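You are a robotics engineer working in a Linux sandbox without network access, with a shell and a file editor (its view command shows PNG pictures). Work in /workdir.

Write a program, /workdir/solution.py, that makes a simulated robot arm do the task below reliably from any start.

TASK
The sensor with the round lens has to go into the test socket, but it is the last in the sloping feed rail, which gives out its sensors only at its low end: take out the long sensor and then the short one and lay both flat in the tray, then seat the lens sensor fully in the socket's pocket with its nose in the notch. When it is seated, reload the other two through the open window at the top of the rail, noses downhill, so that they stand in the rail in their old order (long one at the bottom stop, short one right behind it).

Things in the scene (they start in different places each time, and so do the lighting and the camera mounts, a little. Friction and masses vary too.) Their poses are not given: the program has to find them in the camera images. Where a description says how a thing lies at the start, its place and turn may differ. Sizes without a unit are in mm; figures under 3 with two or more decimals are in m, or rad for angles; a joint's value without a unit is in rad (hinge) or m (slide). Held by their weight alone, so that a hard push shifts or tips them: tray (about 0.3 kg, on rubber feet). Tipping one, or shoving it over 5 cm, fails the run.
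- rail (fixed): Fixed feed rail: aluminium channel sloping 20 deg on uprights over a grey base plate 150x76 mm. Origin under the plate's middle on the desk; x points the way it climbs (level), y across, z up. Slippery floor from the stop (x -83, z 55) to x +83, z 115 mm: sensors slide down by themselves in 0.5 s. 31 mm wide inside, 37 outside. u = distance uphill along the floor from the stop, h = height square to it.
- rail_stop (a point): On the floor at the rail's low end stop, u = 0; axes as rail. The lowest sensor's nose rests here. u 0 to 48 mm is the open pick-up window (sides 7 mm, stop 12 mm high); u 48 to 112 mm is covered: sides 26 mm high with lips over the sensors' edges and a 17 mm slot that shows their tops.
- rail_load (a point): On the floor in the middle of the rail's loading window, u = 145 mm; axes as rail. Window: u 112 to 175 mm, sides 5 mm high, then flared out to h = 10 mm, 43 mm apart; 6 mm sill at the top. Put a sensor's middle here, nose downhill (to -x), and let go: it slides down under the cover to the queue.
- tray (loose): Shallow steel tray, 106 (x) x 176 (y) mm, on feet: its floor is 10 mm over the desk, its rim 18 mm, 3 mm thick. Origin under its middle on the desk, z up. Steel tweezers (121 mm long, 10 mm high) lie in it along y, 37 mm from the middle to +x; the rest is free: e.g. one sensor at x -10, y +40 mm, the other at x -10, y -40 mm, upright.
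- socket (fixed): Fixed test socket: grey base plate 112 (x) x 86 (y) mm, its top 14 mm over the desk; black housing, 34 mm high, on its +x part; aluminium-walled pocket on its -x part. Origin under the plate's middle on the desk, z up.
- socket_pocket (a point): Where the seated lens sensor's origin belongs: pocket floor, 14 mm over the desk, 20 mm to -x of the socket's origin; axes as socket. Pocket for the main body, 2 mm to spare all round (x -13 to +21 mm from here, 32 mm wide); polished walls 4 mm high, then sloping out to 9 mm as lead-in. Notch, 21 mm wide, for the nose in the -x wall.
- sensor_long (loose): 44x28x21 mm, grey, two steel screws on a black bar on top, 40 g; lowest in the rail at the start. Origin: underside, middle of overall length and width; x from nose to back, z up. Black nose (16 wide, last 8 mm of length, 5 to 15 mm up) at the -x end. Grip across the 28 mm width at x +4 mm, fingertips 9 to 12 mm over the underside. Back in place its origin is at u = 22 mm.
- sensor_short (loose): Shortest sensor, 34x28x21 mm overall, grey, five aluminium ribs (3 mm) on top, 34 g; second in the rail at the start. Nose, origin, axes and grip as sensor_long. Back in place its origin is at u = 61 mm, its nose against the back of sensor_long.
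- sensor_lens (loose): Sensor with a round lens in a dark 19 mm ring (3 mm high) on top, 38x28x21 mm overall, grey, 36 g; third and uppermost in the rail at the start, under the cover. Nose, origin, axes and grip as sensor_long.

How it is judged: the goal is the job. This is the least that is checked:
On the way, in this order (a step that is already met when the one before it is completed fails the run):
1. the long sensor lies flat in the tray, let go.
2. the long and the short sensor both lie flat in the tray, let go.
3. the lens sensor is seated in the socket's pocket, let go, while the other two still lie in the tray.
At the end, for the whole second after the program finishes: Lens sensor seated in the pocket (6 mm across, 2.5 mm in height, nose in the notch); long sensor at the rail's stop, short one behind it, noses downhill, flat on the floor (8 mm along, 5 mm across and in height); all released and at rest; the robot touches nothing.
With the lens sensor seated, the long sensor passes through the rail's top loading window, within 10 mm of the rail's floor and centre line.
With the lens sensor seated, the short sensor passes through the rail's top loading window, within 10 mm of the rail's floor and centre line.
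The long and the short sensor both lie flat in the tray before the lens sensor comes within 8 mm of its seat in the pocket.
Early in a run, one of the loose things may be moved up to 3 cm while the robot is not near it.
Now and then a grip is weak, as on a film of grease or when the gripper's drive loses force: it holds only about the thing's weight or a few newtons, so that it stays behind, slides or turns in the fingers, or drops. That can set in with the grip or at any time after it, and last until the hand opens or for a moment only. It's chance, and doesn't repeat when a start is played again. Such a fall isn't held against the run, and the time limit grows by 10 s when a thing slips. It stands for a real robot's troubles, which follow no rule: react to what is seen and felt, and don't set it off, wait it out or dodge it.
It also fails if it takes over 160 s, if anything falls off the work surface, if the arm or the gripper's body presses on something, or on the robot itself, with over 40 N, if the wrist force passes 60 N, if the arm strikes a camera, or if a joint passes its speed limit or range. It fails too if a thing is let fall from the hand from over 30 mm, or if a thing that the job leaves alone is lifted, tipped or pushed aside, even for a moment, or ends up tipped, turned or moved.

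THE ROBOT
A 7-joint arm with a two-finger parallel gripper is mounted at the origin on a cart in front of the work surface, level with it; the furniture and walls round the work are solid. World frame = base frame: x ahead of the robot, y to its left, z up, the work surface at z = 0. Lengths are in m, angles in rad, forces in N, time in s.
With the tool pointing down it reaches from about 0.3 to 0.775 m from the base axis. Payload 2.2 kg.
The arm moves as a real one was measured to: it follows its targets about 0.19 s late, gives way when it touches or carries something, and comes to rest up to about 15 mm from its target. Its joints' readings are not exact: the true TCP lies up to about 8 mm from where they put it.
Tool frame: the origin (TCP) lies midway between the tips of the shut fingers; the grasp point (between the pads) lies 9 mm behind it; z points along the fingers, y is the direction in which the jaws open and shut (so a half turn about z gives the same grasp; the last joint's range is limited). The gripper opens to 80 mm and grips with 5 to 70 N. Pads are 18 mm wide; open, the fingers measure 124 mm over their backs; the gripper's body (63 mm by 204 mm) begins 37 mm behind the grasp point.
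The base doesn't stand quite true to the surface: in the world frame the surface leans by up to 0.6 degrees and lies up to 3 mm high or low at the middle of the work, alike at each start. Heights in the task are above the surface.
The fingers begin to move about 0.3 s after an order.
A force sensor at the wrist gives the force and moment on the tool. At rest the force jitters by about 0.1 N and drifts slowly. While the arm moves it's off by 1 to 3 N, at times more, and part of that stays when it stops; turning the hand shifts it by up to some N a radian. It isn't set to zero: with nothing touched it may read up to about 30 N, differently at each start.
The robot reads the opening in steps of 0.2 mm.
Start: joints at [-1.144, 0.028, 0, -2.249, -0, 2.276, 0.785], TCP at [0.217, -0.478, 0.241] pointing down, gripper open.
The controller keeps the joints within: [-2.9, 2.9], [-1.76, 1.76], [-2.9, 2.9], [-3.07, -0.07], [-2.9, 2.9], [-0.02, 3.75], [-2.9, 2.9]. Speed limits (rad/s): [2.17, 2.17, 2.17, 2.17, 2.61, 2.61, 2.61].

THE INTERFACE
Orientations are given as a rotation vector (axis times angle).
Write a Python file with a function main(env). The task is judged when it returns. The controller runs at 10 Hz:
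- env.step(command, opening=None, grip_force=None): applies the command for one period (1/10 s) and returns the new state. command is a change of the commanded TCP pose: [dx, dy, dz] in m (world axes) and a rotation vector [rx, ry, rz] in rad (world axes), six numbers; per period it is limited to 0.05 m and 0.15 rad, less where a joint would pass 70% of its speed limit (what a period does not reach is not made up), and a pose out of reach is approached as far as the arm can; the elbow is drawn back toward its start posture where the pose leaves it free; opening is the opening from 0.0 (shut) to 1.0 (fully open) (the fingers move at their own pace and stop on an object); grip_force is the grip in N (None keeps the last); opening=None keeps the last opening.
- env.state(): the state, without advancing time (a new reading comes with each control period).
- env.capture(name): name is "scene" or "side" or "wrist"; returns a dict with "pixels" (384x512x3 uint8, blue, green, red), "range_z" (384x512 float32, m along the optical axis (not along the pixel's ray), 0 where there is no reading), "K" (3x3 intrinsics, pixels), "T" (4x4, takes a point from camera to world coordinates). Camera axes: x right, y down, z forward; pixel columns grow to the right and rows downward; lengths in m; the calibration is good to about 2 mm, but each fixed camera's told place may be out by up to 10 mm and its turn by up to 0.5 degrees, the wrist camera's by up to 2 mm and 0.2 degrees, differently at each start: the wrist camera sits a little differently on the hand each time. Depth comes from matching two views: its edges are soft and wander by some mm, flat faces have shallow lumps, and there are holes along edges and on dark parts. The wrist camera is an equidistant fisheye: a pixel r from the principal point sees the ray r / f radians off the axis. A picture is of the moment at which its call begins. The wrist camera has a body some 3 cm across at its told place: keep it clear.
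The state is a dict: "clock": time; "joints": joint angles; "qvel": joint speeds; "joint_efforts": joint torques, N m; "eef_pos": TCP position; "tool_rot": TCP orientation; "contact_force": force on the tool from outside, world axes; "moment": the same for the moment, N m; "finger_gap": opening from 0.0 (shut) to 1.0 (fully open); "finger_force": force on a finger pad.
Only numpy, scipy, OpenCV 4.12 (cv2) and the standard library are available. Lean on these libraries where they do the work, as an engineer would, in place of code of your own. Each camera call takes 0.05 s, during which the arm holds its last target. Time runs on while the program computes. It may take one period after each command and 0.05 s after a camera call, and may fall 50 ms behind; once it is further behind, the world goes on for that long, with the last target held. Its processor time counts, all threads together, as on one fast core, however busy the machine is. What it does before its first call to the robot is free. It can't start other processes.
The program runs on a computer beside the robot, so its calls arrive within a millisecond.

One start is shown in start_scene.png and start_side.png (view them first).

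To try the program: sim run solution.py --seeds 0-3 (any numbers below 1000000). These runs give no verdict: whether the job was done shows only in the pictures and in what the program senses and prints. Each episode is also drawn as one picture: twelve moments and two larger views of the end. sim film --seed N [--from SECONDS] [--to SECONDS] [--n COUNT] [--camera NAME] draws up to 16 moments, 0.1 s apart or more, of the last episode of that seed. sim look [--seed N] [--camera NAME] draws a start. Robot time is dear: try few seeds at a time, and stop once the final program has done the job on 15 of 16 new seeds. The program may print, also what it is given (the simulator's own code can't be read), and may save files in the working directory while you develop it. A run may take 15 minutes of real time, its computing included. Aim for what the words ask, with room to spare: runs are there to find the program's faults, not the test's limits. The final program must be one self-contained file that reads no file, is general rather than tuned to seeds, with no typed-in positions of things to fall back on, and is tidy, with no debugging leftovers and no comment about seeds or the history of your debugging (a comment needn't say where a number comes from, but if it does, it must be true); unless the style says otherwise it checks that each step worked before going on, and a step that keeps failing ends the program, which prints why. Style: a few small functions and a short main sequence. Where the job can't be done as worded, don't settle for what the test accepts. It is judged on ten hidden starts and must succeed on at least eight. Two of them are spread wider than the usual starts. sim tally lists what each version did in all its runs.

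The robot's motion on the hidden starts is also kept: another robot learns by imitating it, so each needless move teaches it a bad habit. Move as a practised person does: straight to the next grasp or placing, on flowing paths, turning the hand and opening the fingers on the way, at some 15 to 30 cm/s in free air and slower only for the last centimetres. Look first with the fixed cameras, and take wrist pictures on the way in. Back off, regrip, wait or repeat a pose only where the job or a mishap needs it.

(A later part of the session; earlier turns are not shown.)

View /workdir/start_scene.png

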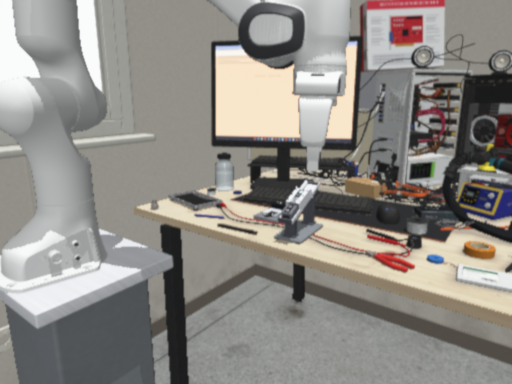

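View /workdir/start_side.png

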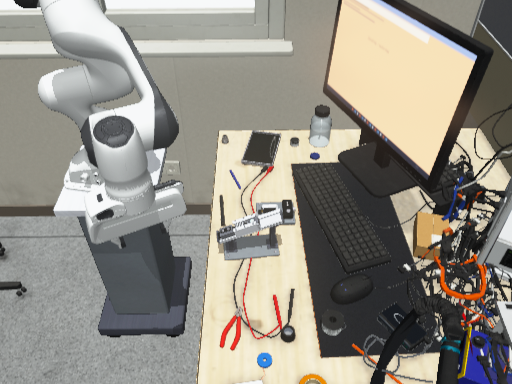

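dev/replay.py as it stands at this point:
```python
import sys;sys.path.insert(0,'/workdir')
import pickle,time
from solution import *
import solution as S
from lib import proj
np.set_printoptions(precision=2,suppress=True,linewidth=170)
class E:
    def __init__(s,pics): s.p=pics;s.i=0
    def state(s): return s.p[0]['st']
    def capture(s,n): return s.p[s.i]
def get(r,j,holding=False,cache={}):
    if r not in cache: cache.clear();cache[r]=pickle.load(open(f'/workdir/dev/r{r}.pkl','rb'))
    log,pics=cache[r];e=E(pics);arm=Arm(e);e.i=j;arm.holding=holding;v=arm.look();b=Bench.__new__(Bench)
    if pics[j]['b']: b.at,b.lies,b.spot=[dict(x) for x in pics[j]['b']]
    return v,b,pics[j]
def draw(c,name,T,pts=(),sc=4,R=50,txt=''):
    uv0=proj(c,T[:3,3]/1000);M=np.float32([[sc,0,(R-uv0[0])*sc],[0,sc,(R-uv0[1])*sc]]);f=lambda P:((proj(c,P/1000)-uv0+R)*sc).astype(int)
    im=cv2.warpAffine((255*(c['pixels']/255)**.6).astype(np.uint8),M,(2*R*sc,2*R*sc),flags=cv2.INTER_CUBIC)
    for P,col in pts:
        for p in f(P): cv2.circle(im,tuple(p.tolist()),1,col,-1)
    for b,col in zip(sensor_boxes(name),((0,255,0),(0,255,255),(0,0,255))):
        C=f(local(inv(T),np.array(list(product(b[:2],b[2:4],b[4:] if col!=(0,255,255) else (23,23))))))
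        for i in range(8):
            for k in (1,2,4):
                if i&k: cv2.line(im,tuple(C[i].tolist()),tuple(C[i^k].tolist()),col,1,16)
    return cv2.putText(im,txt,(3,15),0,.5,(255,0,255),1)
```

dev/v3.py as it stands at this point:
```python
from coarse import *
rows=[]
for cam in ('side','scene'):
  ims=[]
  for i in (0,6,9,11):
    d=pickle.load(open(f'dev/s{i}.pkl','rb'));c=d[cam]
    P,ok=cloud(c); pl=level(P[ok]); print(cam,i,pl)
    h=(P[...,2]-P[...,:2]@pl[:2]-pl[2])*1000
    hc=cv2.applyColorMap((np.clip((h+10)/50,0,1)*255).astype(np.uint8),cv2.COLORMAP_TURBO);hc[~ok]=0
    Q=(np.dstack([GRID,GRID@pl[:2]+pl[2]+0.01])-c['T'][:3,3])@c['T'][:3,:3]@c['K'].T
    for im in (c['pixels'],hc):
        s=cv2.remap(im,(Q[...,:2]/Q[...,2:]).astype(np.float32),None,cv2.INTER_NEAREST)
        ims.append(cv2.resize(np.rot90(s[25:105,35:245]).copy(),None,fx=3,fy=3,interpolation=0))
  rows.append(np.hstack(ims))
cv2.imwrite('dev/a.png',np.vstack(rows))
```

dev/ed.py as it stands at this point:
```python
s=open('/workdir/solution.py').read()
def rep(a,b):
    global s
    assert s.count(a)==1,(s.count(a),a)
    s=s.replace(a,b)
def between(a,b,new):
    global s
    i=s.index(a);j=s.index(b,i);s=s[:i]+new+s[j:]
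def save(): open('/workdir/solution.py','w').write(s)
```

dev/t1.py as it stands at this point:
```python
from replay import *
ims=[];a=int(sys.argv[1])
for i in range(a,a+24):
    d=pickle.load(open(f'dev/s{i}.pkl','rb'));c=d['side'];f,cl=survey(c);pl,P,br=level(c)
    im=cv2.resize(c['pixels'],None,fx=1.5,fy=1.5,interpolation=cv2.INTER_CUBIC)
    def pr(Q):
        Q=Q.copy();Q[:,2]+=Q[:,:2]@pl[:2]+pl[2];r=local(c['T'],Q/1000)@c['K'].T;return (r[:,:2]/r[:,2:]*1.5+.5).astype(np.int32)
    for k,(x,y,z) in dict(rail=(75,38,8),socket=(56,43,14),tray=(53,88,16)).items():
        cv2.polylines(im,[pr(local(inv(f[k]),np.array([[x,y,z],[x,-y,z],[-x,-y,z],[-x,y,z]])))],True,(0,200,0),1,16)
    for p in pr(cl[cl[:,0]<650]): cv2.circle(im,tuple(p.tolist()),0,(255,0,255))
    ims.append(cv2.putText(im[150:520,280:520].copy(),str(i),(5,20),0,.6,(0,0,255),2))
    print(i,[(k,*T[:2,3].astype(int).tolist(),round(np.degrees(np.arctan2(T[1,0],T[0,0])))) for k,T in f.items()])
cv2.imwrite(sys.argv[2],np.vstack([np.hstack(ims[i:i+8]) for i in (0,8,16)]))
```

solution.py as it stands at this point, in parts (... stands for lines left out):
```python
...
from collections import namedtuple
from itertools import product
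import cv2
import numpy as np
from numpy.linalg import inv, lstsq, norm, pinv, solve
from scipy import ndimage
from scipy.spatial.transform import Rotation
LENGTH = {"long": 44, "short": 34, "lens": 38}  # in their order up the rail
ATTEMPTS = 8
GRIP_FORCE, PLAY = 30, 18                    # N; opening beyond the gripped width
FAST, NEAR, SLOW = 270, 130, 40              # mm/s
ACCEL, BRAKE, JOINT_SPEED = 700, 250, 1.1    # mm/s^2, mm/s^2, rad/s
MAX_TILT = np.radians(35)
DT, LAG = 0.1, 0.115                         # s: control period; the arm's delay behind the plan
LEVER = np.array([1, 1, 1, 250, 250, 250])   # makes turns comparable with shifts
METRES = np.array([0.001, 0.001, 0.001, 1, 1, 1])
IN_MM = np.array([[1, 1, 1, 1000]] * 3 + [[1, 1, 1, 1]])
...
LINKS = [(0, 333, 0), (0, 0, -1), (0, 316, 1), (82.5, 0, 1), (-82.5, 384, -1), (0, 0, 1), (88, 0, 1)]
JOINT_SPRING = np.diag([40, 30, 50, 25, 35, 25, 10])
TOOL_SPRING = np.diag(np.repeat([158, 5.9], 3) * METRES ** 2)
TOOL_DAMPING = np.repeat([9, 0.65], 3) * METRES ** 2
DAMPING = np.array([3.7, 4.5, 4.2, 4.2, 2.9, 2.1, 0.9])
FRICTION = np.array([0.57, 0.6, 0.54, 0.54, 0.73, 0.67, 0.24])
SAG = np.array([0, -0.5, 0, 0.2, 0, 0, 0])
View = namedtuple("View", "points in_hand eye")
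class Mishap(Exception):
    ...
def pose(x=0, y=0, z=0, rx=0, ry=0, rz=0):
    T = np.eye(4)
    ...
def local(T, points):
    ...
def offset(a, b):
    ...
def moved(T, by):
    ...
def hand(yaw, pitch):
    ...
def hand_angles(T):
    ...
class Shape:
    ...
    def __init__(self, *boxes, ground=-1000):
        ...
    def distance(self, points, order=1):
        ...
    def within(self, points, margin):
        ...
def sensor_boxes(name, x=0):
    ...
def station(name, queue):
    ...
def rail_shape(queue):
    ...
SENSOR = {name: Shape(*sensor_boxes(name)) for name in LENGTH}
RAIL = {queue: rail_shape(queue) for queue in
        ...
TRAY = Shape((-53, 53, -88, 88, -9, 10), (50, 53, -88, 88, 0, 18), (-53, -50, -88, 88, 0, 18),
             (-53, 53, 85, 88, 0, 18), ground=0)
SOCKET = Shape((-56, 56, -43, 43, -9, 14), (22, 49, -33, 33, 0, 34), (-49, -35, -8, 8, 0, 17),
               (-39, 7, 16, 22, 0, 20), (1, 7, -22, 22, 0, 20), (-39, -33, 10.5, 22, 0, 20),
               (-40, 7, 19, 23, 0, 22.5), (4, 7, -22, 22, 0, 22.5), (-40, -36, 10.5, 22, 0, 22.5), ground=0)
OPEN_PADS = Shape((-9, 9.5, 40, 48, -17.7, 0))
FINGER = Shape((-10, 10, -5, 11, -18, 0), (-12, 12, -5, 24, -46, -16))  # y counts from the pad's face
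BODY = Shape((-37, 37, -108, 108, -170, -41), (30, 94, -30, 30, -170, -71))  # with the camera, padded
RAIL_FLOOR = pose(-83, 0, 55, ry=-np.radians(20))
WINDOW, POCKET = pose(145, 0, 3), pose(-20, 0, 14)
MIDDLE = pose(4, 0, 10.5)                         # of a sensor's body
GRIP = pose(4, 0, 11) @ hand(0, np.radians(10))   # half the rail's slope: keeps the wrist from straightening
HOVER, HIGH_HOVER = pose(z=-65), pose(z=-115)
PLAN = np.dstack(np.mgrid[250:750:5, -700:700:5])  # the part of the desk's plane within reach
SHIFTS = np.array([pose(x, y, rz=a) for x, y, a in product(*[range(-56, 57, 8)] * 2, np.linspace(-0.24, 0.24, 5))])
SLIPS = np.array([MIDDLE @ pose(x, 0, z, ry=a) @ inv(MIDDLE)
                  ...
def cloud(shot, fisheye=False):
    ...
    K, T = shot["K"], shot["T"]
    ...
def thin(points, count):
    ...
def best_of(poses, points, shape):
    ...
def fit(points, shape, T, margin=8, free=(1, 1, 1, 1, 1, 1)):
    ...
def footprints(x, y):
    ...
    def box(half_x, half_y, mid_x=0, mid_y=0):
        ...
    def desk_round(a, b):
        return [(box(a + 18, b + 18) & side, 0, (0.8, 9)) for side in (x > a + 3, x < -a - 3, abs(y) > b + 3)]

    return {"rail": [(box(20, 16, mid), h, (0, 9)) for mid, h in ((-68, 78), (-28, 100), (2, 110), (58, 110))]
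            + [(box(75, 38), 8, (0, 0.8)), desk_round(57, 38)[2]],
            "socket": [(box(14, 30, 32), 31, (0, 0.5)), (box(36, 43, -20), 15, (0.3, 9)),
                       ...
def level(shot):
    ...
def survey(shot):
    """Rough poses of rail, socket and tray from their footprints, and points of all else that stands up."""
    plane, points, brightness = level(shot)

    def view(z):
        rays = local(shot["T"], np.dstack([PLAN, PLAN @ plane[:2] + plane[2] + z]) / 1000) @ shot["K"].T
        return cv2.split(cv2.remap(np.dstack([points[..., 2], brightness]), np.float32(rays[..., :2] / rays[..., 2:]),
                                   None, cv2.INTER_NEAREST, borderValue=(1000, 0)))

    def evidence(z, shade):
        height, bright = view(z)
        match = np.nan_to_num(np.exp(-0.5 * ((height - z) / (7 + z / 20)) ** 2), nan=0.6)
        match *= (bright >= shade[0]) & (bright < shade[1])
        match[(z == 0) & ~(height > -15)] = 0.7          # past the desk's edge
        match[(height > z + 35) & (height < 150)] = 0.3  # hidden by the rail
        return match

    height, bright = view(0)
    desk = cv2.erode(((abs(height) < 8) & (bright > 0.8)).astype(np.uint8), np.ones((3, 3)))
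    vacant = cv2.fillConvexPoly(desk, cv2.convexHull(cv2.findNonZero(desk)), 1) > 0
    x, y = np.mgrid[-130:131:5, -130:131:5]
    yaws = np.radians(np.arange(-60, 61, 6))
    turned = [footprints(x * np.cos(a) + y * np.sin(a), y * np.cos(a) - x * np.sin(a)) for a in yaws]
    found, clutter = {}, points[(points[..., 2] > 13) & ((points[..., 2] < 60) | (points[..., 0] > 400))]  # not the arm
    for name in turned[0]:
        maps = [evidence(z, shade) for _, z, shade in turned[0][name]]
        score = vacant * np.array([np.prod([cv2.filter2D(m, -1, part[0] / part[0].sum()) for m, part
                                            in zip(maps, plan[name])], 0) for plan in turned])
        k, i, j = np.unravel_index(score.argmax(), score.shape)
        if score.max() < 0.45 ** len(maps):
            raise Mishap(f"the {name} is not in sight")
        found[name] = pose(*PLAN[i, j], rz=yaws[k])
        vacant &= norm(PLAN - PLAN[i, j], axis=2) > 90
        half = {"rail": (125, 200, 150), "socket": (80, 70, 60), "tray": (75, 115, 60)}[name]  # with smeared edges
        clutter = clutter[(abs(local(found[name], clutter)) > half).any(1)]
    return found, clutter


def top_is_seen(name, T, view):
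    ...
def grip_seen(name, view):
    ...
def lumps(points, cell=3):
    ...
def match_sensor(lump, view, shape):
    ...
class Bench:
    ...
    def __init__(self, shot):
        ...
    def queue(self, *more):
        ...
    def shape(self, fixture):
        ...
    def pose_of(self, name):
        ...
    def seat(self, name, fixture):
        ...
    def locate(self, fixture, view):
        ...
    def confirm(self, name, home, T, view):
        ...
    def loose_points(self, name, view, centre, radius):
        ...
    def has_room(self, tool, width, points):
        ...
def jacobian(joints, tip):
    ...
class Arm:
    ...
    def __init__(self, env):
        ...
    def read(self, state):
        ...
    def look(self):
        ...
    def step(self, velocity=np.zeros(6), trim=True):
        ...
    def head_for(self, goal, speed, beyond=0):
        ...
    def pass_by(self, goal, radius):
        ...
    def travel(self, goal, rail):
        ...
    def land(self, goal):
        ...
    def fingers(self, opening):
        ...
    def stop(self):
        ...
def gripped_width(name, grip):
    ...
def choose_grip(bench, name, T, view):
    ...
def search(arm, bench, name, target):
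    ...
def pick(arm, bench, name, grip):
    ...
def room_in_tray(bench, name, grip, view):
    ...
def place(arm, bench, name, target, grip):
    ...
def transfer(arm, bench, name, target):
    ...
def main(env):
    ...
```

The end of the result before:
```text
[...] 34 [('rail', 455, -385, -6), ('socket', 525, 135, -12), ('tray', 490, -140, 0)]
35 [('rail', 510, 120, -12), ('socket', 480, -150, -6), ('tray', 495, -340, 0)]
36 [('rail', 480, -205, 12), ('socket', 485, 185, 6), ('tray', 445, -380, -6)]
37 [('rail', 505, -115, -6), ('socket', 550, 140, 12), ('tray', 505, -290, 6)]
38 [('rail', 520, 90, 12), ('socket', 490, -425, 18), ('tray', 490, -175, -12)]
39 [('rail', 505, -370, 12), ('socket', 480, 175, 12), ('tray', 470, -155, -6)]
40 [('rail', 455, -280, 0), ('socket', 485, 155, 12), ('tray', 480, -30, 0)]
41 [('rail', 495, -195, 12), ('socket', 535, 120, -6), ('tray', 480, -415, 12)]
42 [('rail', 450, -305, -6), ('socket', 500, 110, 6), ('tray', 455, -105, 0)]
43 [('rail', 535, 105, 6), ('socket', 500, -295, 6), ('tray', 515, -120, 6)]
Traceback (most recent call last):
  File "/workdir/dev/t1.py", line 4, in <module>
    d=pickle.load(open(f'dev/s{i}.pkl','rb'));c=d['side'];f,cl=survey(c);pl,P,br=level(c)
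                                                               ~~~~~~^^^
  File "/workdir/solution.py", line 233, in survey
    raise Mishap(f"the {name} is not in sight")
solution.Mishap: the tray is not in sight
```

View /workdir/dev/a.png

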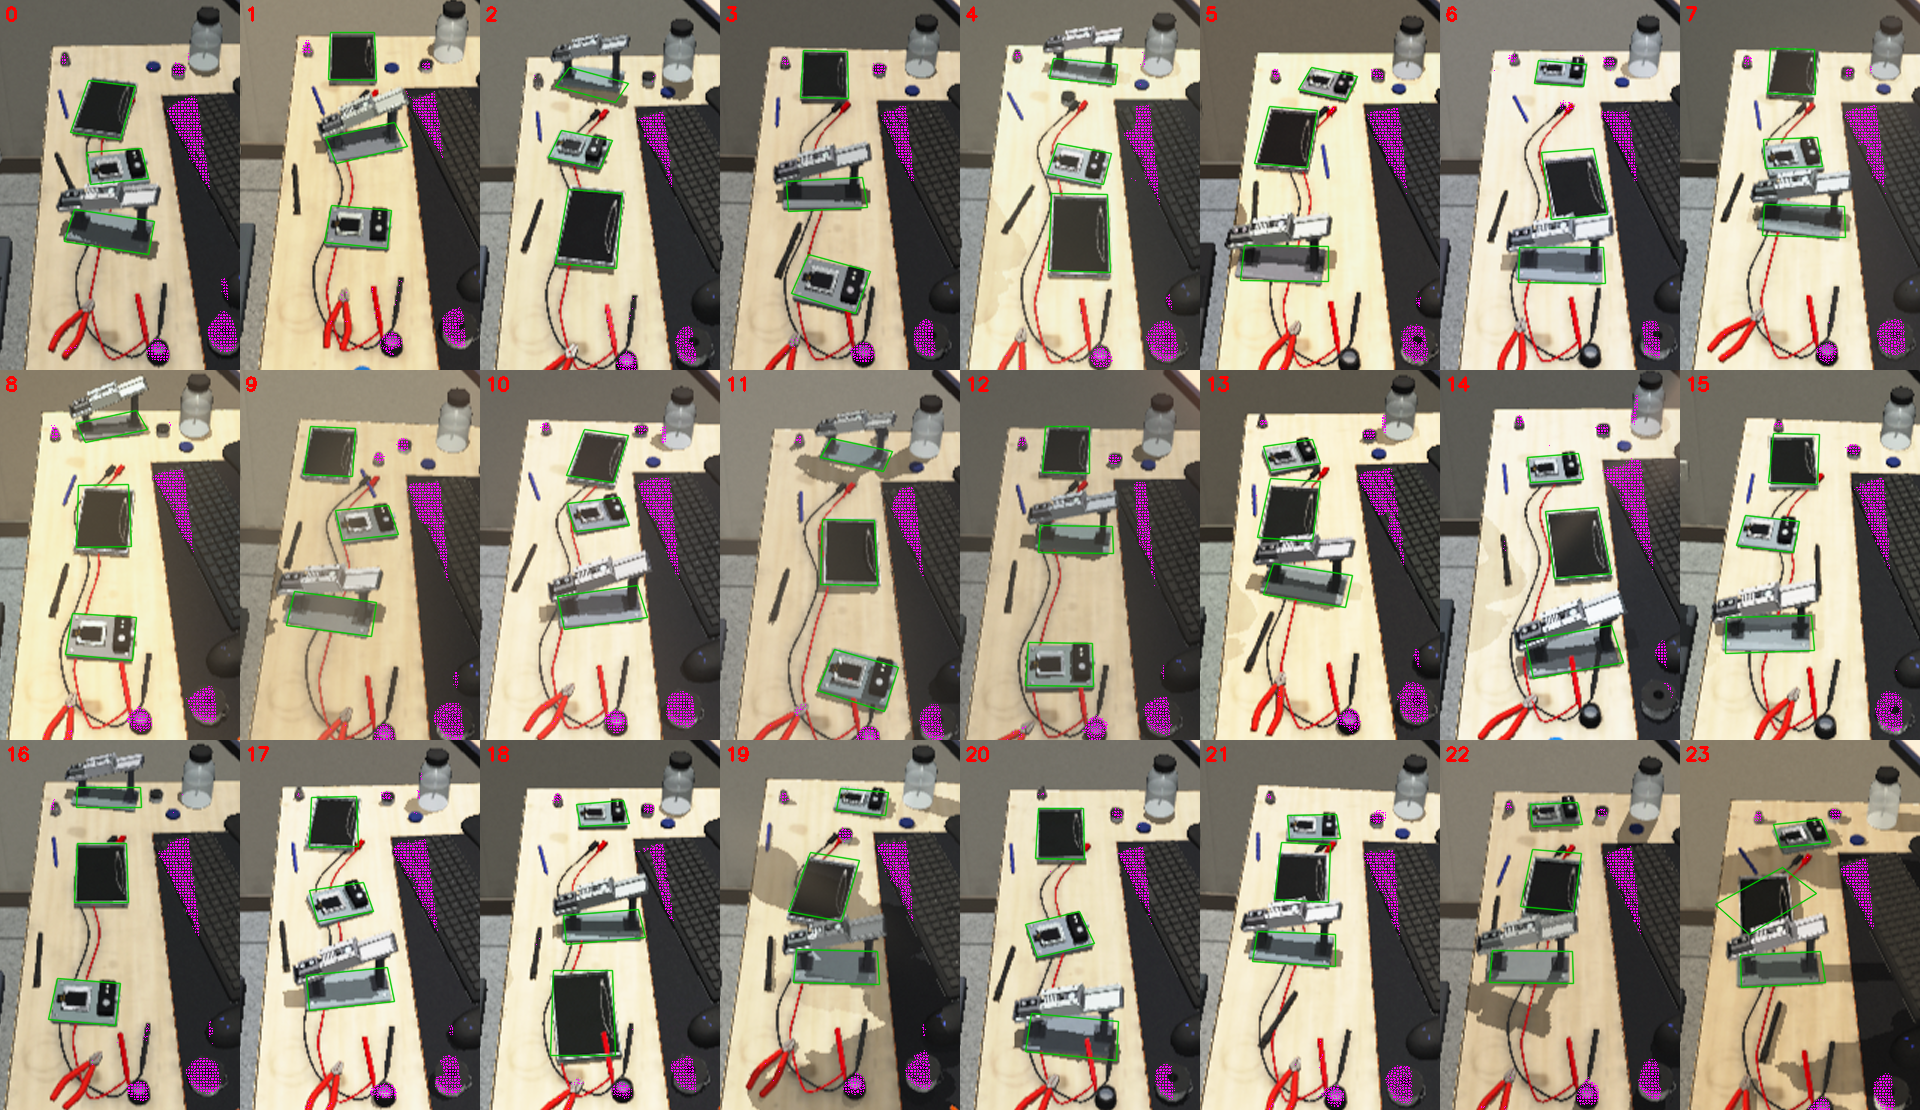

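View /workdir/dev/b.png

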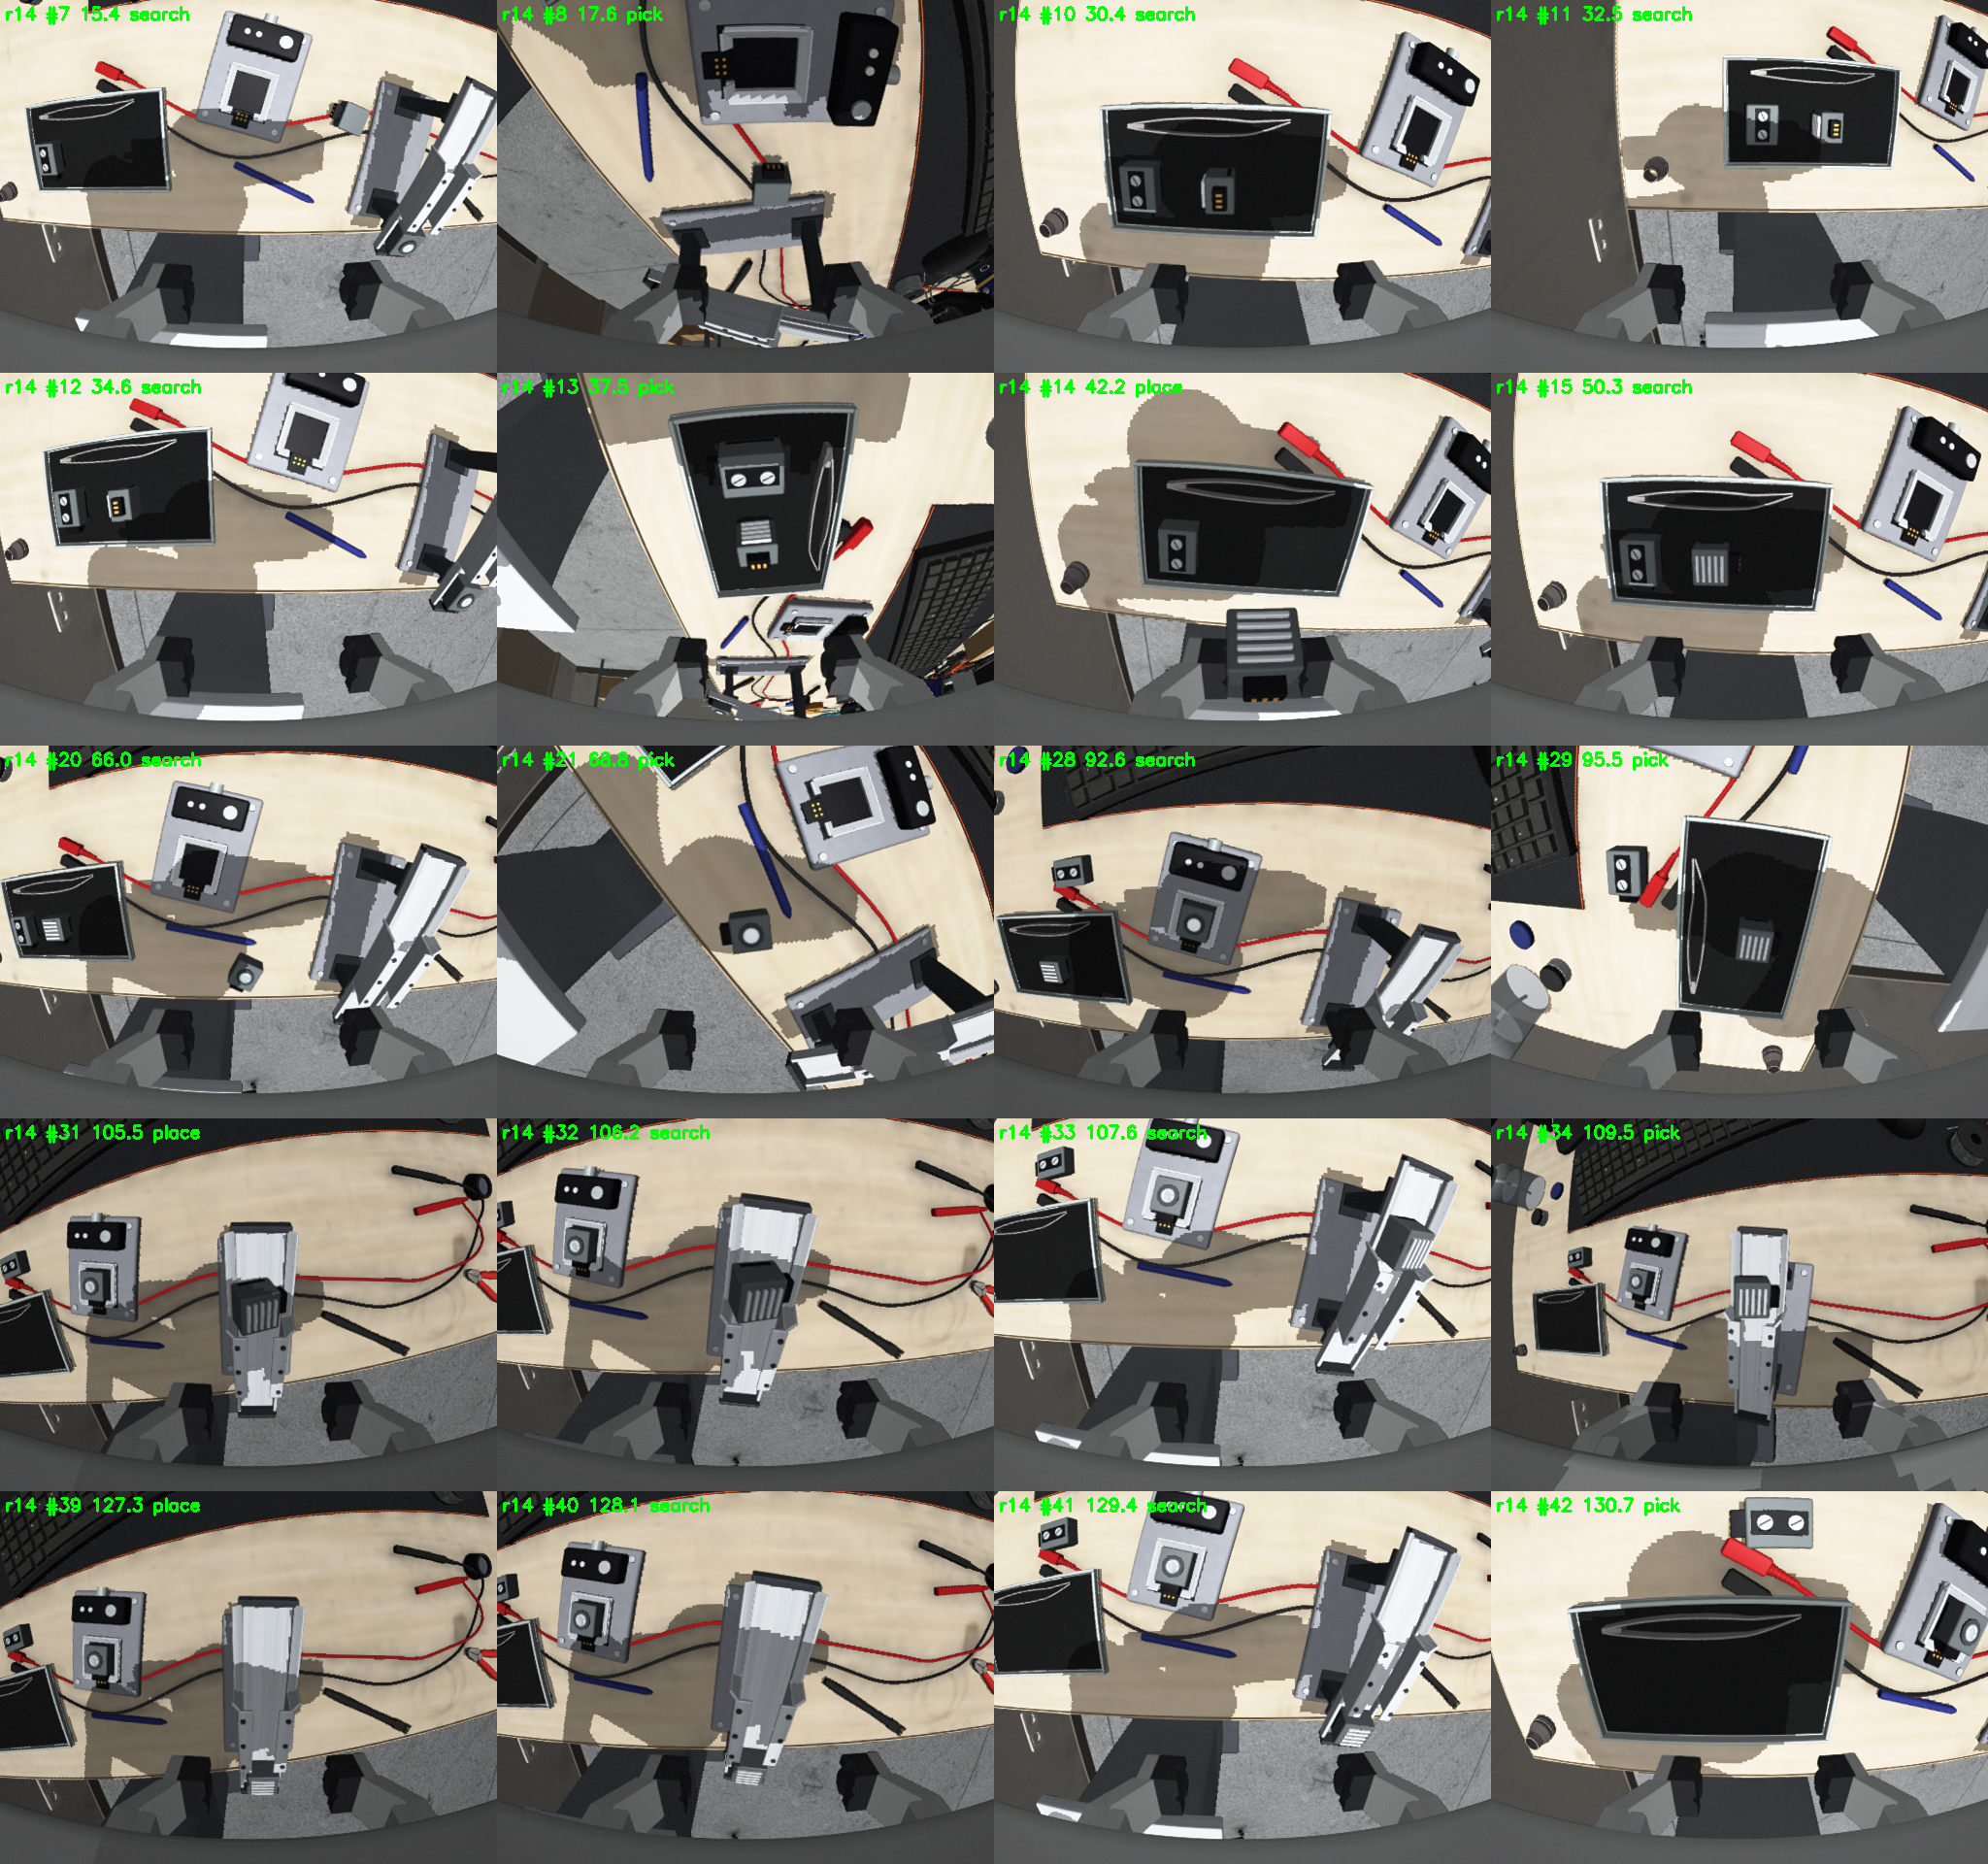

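```bash
cd /workdir; cat > dev/v3.py <<'E'
from replay import *
rows=[]
for g in ((23,29,44),(19,9,6)):
  ims=[]
  for i in g:
    c=pickle.load(open(f'dev/s{i}.pkl','rb'))['side'];pl,P,br=level(c);h=P[...,2];print(pl)
    hc=cv2.applyColorMap((np.clip((np.nan_to_num(h)+10)/50,0,1)*255).astype(np.uint8),cv2.COLORMAP_TURBO);hc[np.isnan(h)]=0
    px=c['pixels'].astype(float);ch=(px[...,2]-px[...,0])/(px[...,2]+1)
    Q=local(c['T'],np.dstack([PLAN,PLAN@pl[:2]+pl[2]+10])/1000)@c['K'].T
    for im in (c['pixels'],hc,cv2.applyColorMap((br.clip(0,1)*255).astype(np.uint8),cv2.COLORMAP_TURBO)):
        s=cv2.remap(im,(Q[...,:2]/Q[...,2:]).astype(np.float32),None,cv2.INTER_NEAREST)
        ims.append(cv2.resize(np.rot90(s[10:82,30:215]).copy(),None,fx=3,fy=3,interpolation=0))
  rows.append(np.hstack(ims))
cv2.imwrite('dev/a.png',np.vstack(rows))
E
python3 dev/v3.py
```

View /workdir/dev/a.png

```text
[0.   0.01 6.21]
[-0.    0.01  0.24]
[-0.01  0.01 13.28]
[-0.  -0.  -7.5]
[-0.01  0.01  5.28]
[0.   0.01 1.69]
```

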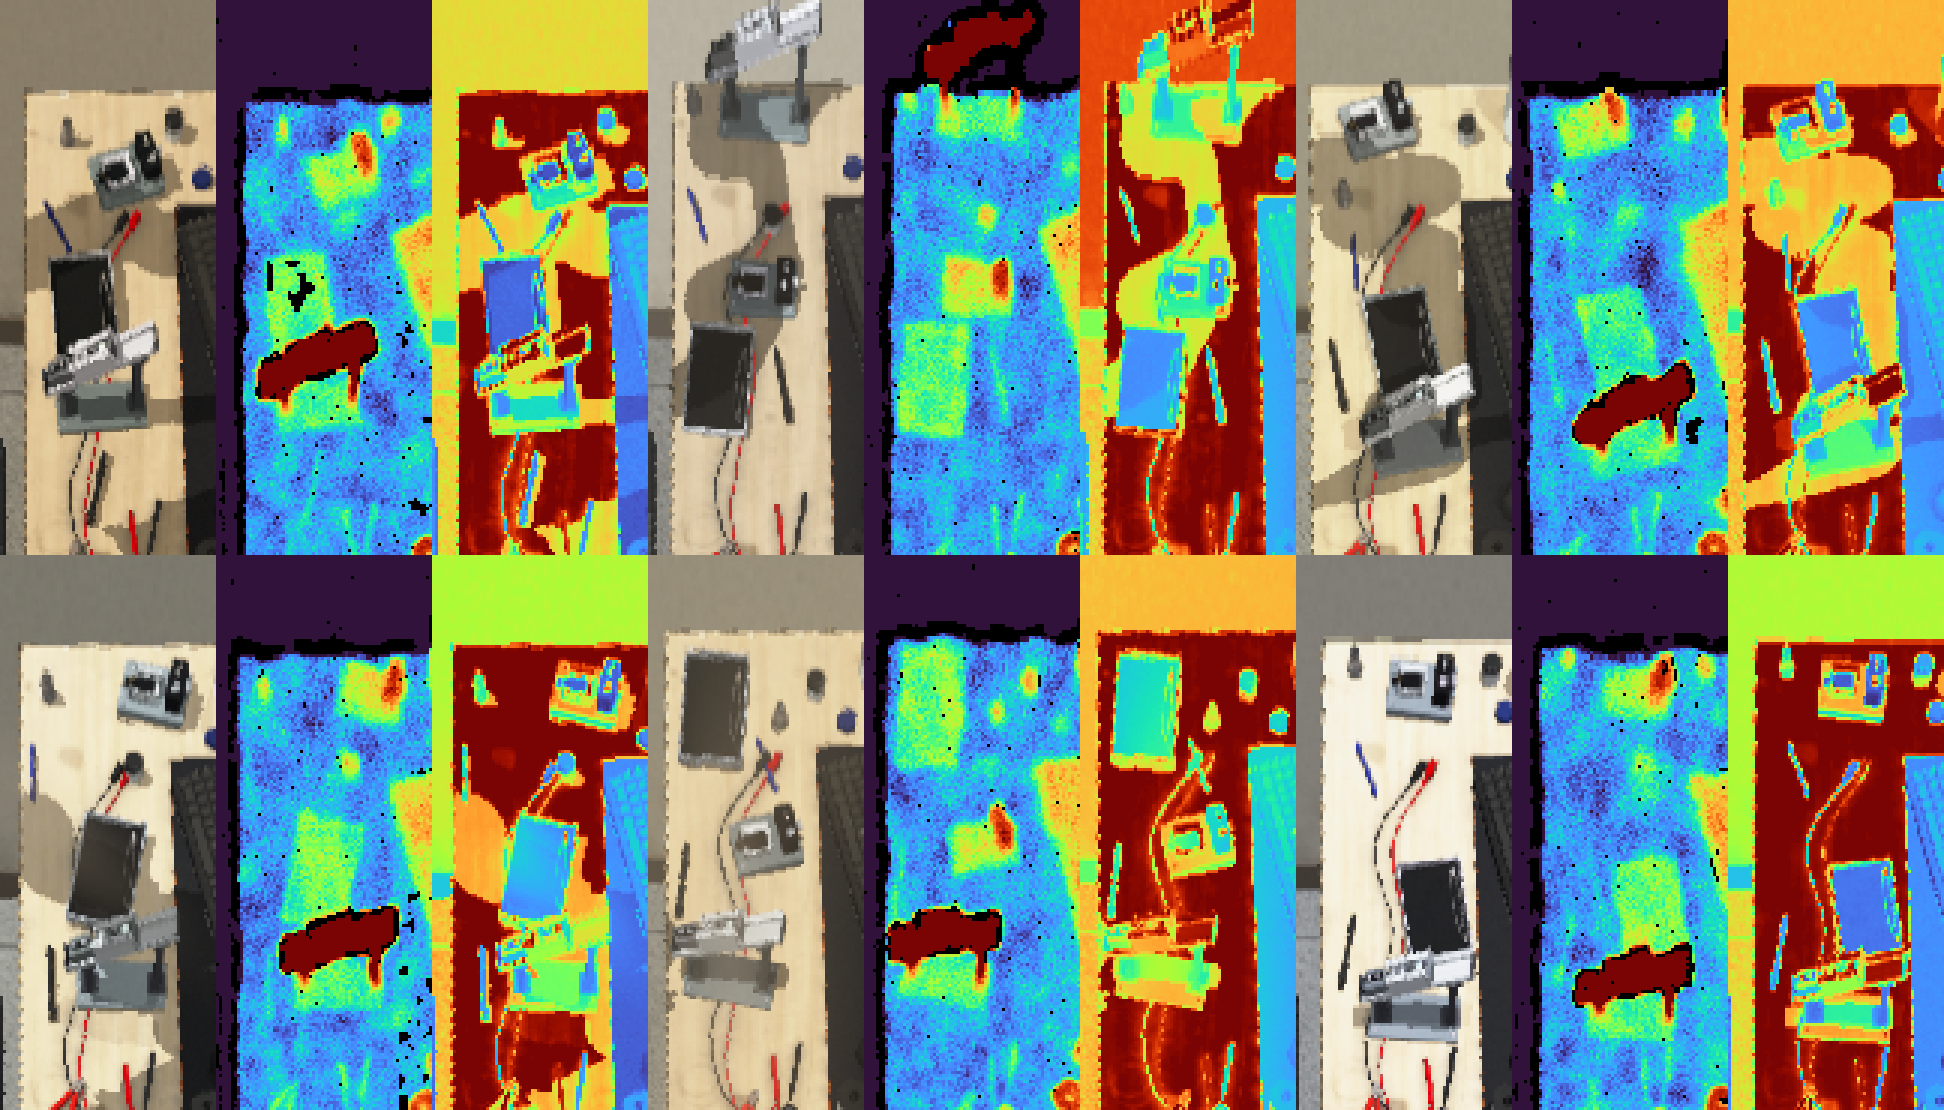

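```bash
cd /workdir/dev; python3 - <<'E'
from ed import *
rep("& side, 0, (0.8, 9))","& side, 0, (0.52, 9))")
rep("(box(36, 43, -20), 15, (0.3, 9))","(box(36, 43, -20), 16, (0.25, 9))")
rep("match *= (bright >= shade[0]) & (bright < shade[1])","match[(bright < shade[0]) | (bright > shade[1])] *= 0.3")
rep("(height < 150)] = 0.3","(height < 150)] = 0.45")
rep("(bright > 0.8)).astype(np.uint8), np.ones((3, 3)))","(bright > 0.52)).astype(np.uint8), np.ones((7, 7)))")
rep("found, clutter = {}, points[(points[..., 2] > 13) & ((points[..., 2] < 60) | (points[..., 0] > 400))]","found, clutter = {}, (points[..., 2] > 13) & ((points[..., 2] < 60) | (points[..., 0] > 400))")
between("        half = {","\n\n\ndef",'''        own = abs(local(found[name], points)) < {"rail": (95, 40, 150), "socket": (60, 48, 45), "tray": (58, 95, 30)}[name]
        clutter &= ~ndimage.binary_dilation(own.all(2), iterations=5)
    return found, points[clutter]''')
save()
E
cd ..; python3 - <<'E'
s=open('dev/t1.py').read()
s=s.replace("ims=[];","""import inspect
M=[];exec(inspect.getsource(survey).replace("        if score.max()","        M.append(np.array([score.max(),score[:,norm(PLAN-PLAN[i,j],axis=2)>60].max(),score[abs(yaws-yaws[k])>.4].max()])**(1/len(maps)))\\n        if score.max()"))
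ims=[];""").replace("for k,T in f.items()])","for k,T in f.items()],*M[-3:])").replace("(k,*T","(*T")
open('dev/t1.py','w').write(s)
E
export OMP_NUM_THREADS=1; python3 dev/t1.py 0 dev/a.png >/tmp/a & python3 dev/t1.py 24 dev/b.png >/tmp/b; wait; cat /tmp/a /tmp/b
```

View /workdir/dev/b.png

```text
0 [(460, -335, -12), (475, -175, 6), (455, 15, -12)] [0.8  0.56 0.61] [0.67 0.52 0.62] [0.8  0.64 0.7 ]
1 [(500, -135, 18), (490, -355, 0), (470, 140, 0)] [0.82 0.45 0.67] [0.78 0.54 0.72] [0.84 0.65 0.72]
2 [(500, 145, -12), (470, -95, -18), (490, -300, -6)] [0.74 0.58 0.69] [0.79 0.57 0.71] [0.8  0.7  0.72]
3 [(480, -245, 6), (490, -455, -18), (475, 105, 0)] [0.82 0.55 0.63] [0.77 0.61 0.73] [0.81 0.67 0.69]
4 [(510, 130, -6), (500, -170, -12), (500, -340, 0)] [0.78 0.62 0.7 ] [0.8  0.55 0.69] [0.88 0.7  0.73]
5 [(425, -395, 0), (500, 100, -18), (415, -75, -6)] [0.79 0.53 0.66] [0.73 0.52 0.68] [0.8  0.67 0.71]
6 [(500, -400, 0), (510, 140, -6), (525, -195, 6)] [0.81 0.58 0.63] [0.74 0.51 0.68] [0.76 0.64 0.66]
7 [(495, -305, -6), (475, -140, 6), (465, 145, 0)] [0.82 0.52 0.68] [0.68 0.54 0.63] [0.8  0.7  0.69]
8 [(495, 125, -30), (475, -435, -6), (480, -145, 0)] [0.64 0.57 0.6 ] [0.81 0.58 0.72] [0.82 0.68 0.71]
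9 [(440, -335, -6), (500, -110, 6), (410, 75, 0)] [0.81 0.43 0.63] [0.8  0.62 0.72] [0.73 0.56 0.64]
10 [(505, -340, 12), (500, -100, 6), (495, 95, -6)] [0.84 0.5  0.64] [0.79 0.61 0.7 ] [0.82 0.62 0.73]
11 [(525, 130, -6), (530, -470, -6), (515, -170, 0)] [0.81 0.67 0.72] [0.8  0.54 0.75] [0.83 0.69 0.66]
12 [(500, -165, 0), (475, -470, 0), (475, 125, 0)] [0.8  0.58 0.67] [0.75 0.5  0.69] [0.81 0.66 0.69]
13 [(470, -310, -12), (435, 60, 12), (435, -115, -6)] [0.82 0.53 0.64] [0.76 0.54 0.7 ] [0.76 0.65 0.67]
14 [(500, -450, 18), (465, 15, 6), (510, -200, 6)] [0.82 0.52 0.69] [0.76 0.55 0.67] [0.82 0.64 0.66]
15 [(435, -415, 6), (415, -175, -6), (450, 65, 0)] [0.8  0.48 0.63] [0.78 0.52 0.69] [0.78 0.7  0.69]
16 [(485, 160, -6), (440, -410, -6), (465, -85, 0)] [0.75 0.55 0.7 ] [0.82 0.53 0.74] [0.79 0.68 0.7 ]
17 [(480, -370, 6), (465, -160, 18), (450, 100, 0)] [0.82 0.51 0.64] [0.75 0.54 0.7 ] [0.8  0.72 0.72]
18 [(515, -240, 0), (525, 115, 6), (475, -440, 0)] [0.86 0.55 0.72] [0.75 0.51 0.69] [0.8  0.68 0.73]
19 [(505, -345, 0), (560, 135, -6), (475, -145, -12)] [0.82 0.49 0.65] [0.79 0.5  0.73] [0.8  0.62 0.71]
20 [(495, -465, -6), (475, -240, 12), (470, 65, 0)] [0.81 0.55 0.66] [0.78 0.52 0.73] [0.81 0.73 0.69]
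21 [(450, -270, -6), (475, 85, 6), (460, -65, 0)] [0.8  0.53 0.67] [0.73 0.51 0.68] [0.73 0.6  0.69]
22 [(445, -330, 0), (485, 135, 6), (480, -105, 0)] [0.8  0.53 0.67] [0.77 0.54 0.71] [0.76 0.68 0.71]
23 [(475, -305, 6), (510, 85, 12), (435, -115, 0)] [0.83 0.54 0.65] [0.75 0.52 0.68] [0.74 0.61 0.68]
24 [(520, 95, -6), (500, -445, -6), (500, -115, 12)] [0.79 0.58 0.71] [0.75 0.54 0.69] [0.79 0.69 0.72]
25 [(485, -200, 6), (520, -345, -6), (485, 90, 0)] [0.83 0.5  0.65] [0.79 0.52 0.72] [0.83 0.68 0.69]
26 [(475, -215, 12), (515, -455, -6), (485, 100, -6)] [0.81 0.58 0.64] [0.83 0.55 0.73] [0.82 0.69 0.71]
27 [(500, -115, 12), (535, 150, -6), (470, -325, -12)] [0.82 0.51 0.68] [0.75 0.52 0.69] [0.86 0.7  0.75]
28 [(500, -445, 18), (525, -195, 0), (485, 15, -12)] [0.81 0.51 0.61] [0.74 0.56 0.66] [0.77 0.66 0.69]
29 [(500, 175, 0), (485, -105, -12), (415, -255, -6)] [0.78 0.55 0.73] [0.7  0.49 0.64] [0.82 0.67 0.68]
30 [(560, 150, -6), (520, -245, 12), (500, -420, 6)] [0.81 0.68 0.7 ] [0.77 0.52 0.7 ] [0.83 0.68 0.73]
31 [(510, -235, -6), (500, 130, -18), (495, -420, 12)] [0.83 0.57 0.67] [0.75 0.56 0.7 ] [0.83 0.69 0.73]
32 [(500, 155, 6), (515, -190, -6), (495, -375, 6)] [0.82 0.56 0.75] [0.78 0.55 0.69] [0.84 0.7  0.72]
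33 [(535, 80, 12), (505, -130, 0), (500, -410, 0)] [0.77 0.64 0.7 ] [0.77 0.55 0.68] [0.88 0.67 0.73]
34 [(455, -385, -6), (525, 135, -18), (490, -135, 0)] [0.81 0.58 0.6 ] [0.76 0.56 0.69] [0.83 0.64 0.71]
35 [(510, 120, -6), (480, -150, -6), (500, -335, 0)] [0.74 0.58 0.68] [0.71 0.54 0.64] [0.79 0.64 0.7 ]
36 [(480, -210, 12), (485, 185, 6), (445, -375, -6)] [0.8  0.48 0.67] [0.75 0.56 0.71] [0.82 0.72 0.72]
37 [(505, -115, -6), (555, 135, 6), (505, -285, 6)] [0.8  0.6  0.65] [0.72 0.54 0.67] [0.84 0.72 0.71]
38 [(520, 95, 18), (490, -425, 18), (490, -165, -12)] [0.8  0.59 0.69] [0.81 0.5  0.71] [0.85 0.72 0.71]
39 [(505, -370, 12), (480, 160, 12), (470, -155, -6)] [0.84 0.54 0.62] [0.73 0.54 0.68] [0.74 0.61 0.67]
40 [(450, -280, 0), (485, 155, 12), (480, -30, 0)] [0.79 0.58 0.62] [0.7  0.5  0.67] [0.83 0.65 0.71]
41 [(495, -195, 12), (535, 115, -6), (485, -420, 12)] [0.8  0.49 0.66] [0.79 0.52 0.7 ] [0.86 0.67 0.73]
42 [(450, -305, -6), (500, 100, 0), (460, -105, 6)] [0.79 0.51 0.62] [0.73 0.51 0.66] [0.76 0.6  0.7 ]
43 [(540, 105, 6), (500, -295, 6), (515, -115, 6)] [0.76 0.64 0.66] [0.79 0.56 0.72] [0.83 0.69 0.67]
44 [(505, -375, 12), (435, 160, 6), (475, -190, 12)] [0.82 0.48 0.64] [0.75 0.52 0.72] [0.74 0.6  0.67]
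45 [(460, -245, 12), (455, 45, 6), (510, -385, 6)] [0.79 0.48 0.68] [0.76 0.53 0.69] [0.84 0.69 0.68]
46 [(540, 125, 6), (490, -220, 6), (420, -410, 0)] [0.81 0.61 0.73] [0.78 0.51 0.72] [0.88 0.7  0.73]
47 [(475, -260, 18), (535, -375, 0), (485, 120, -6)] [0.77 0.51 0.59] [0.69 0.57 0.63] [0.79 0.71 0.7 ]
```

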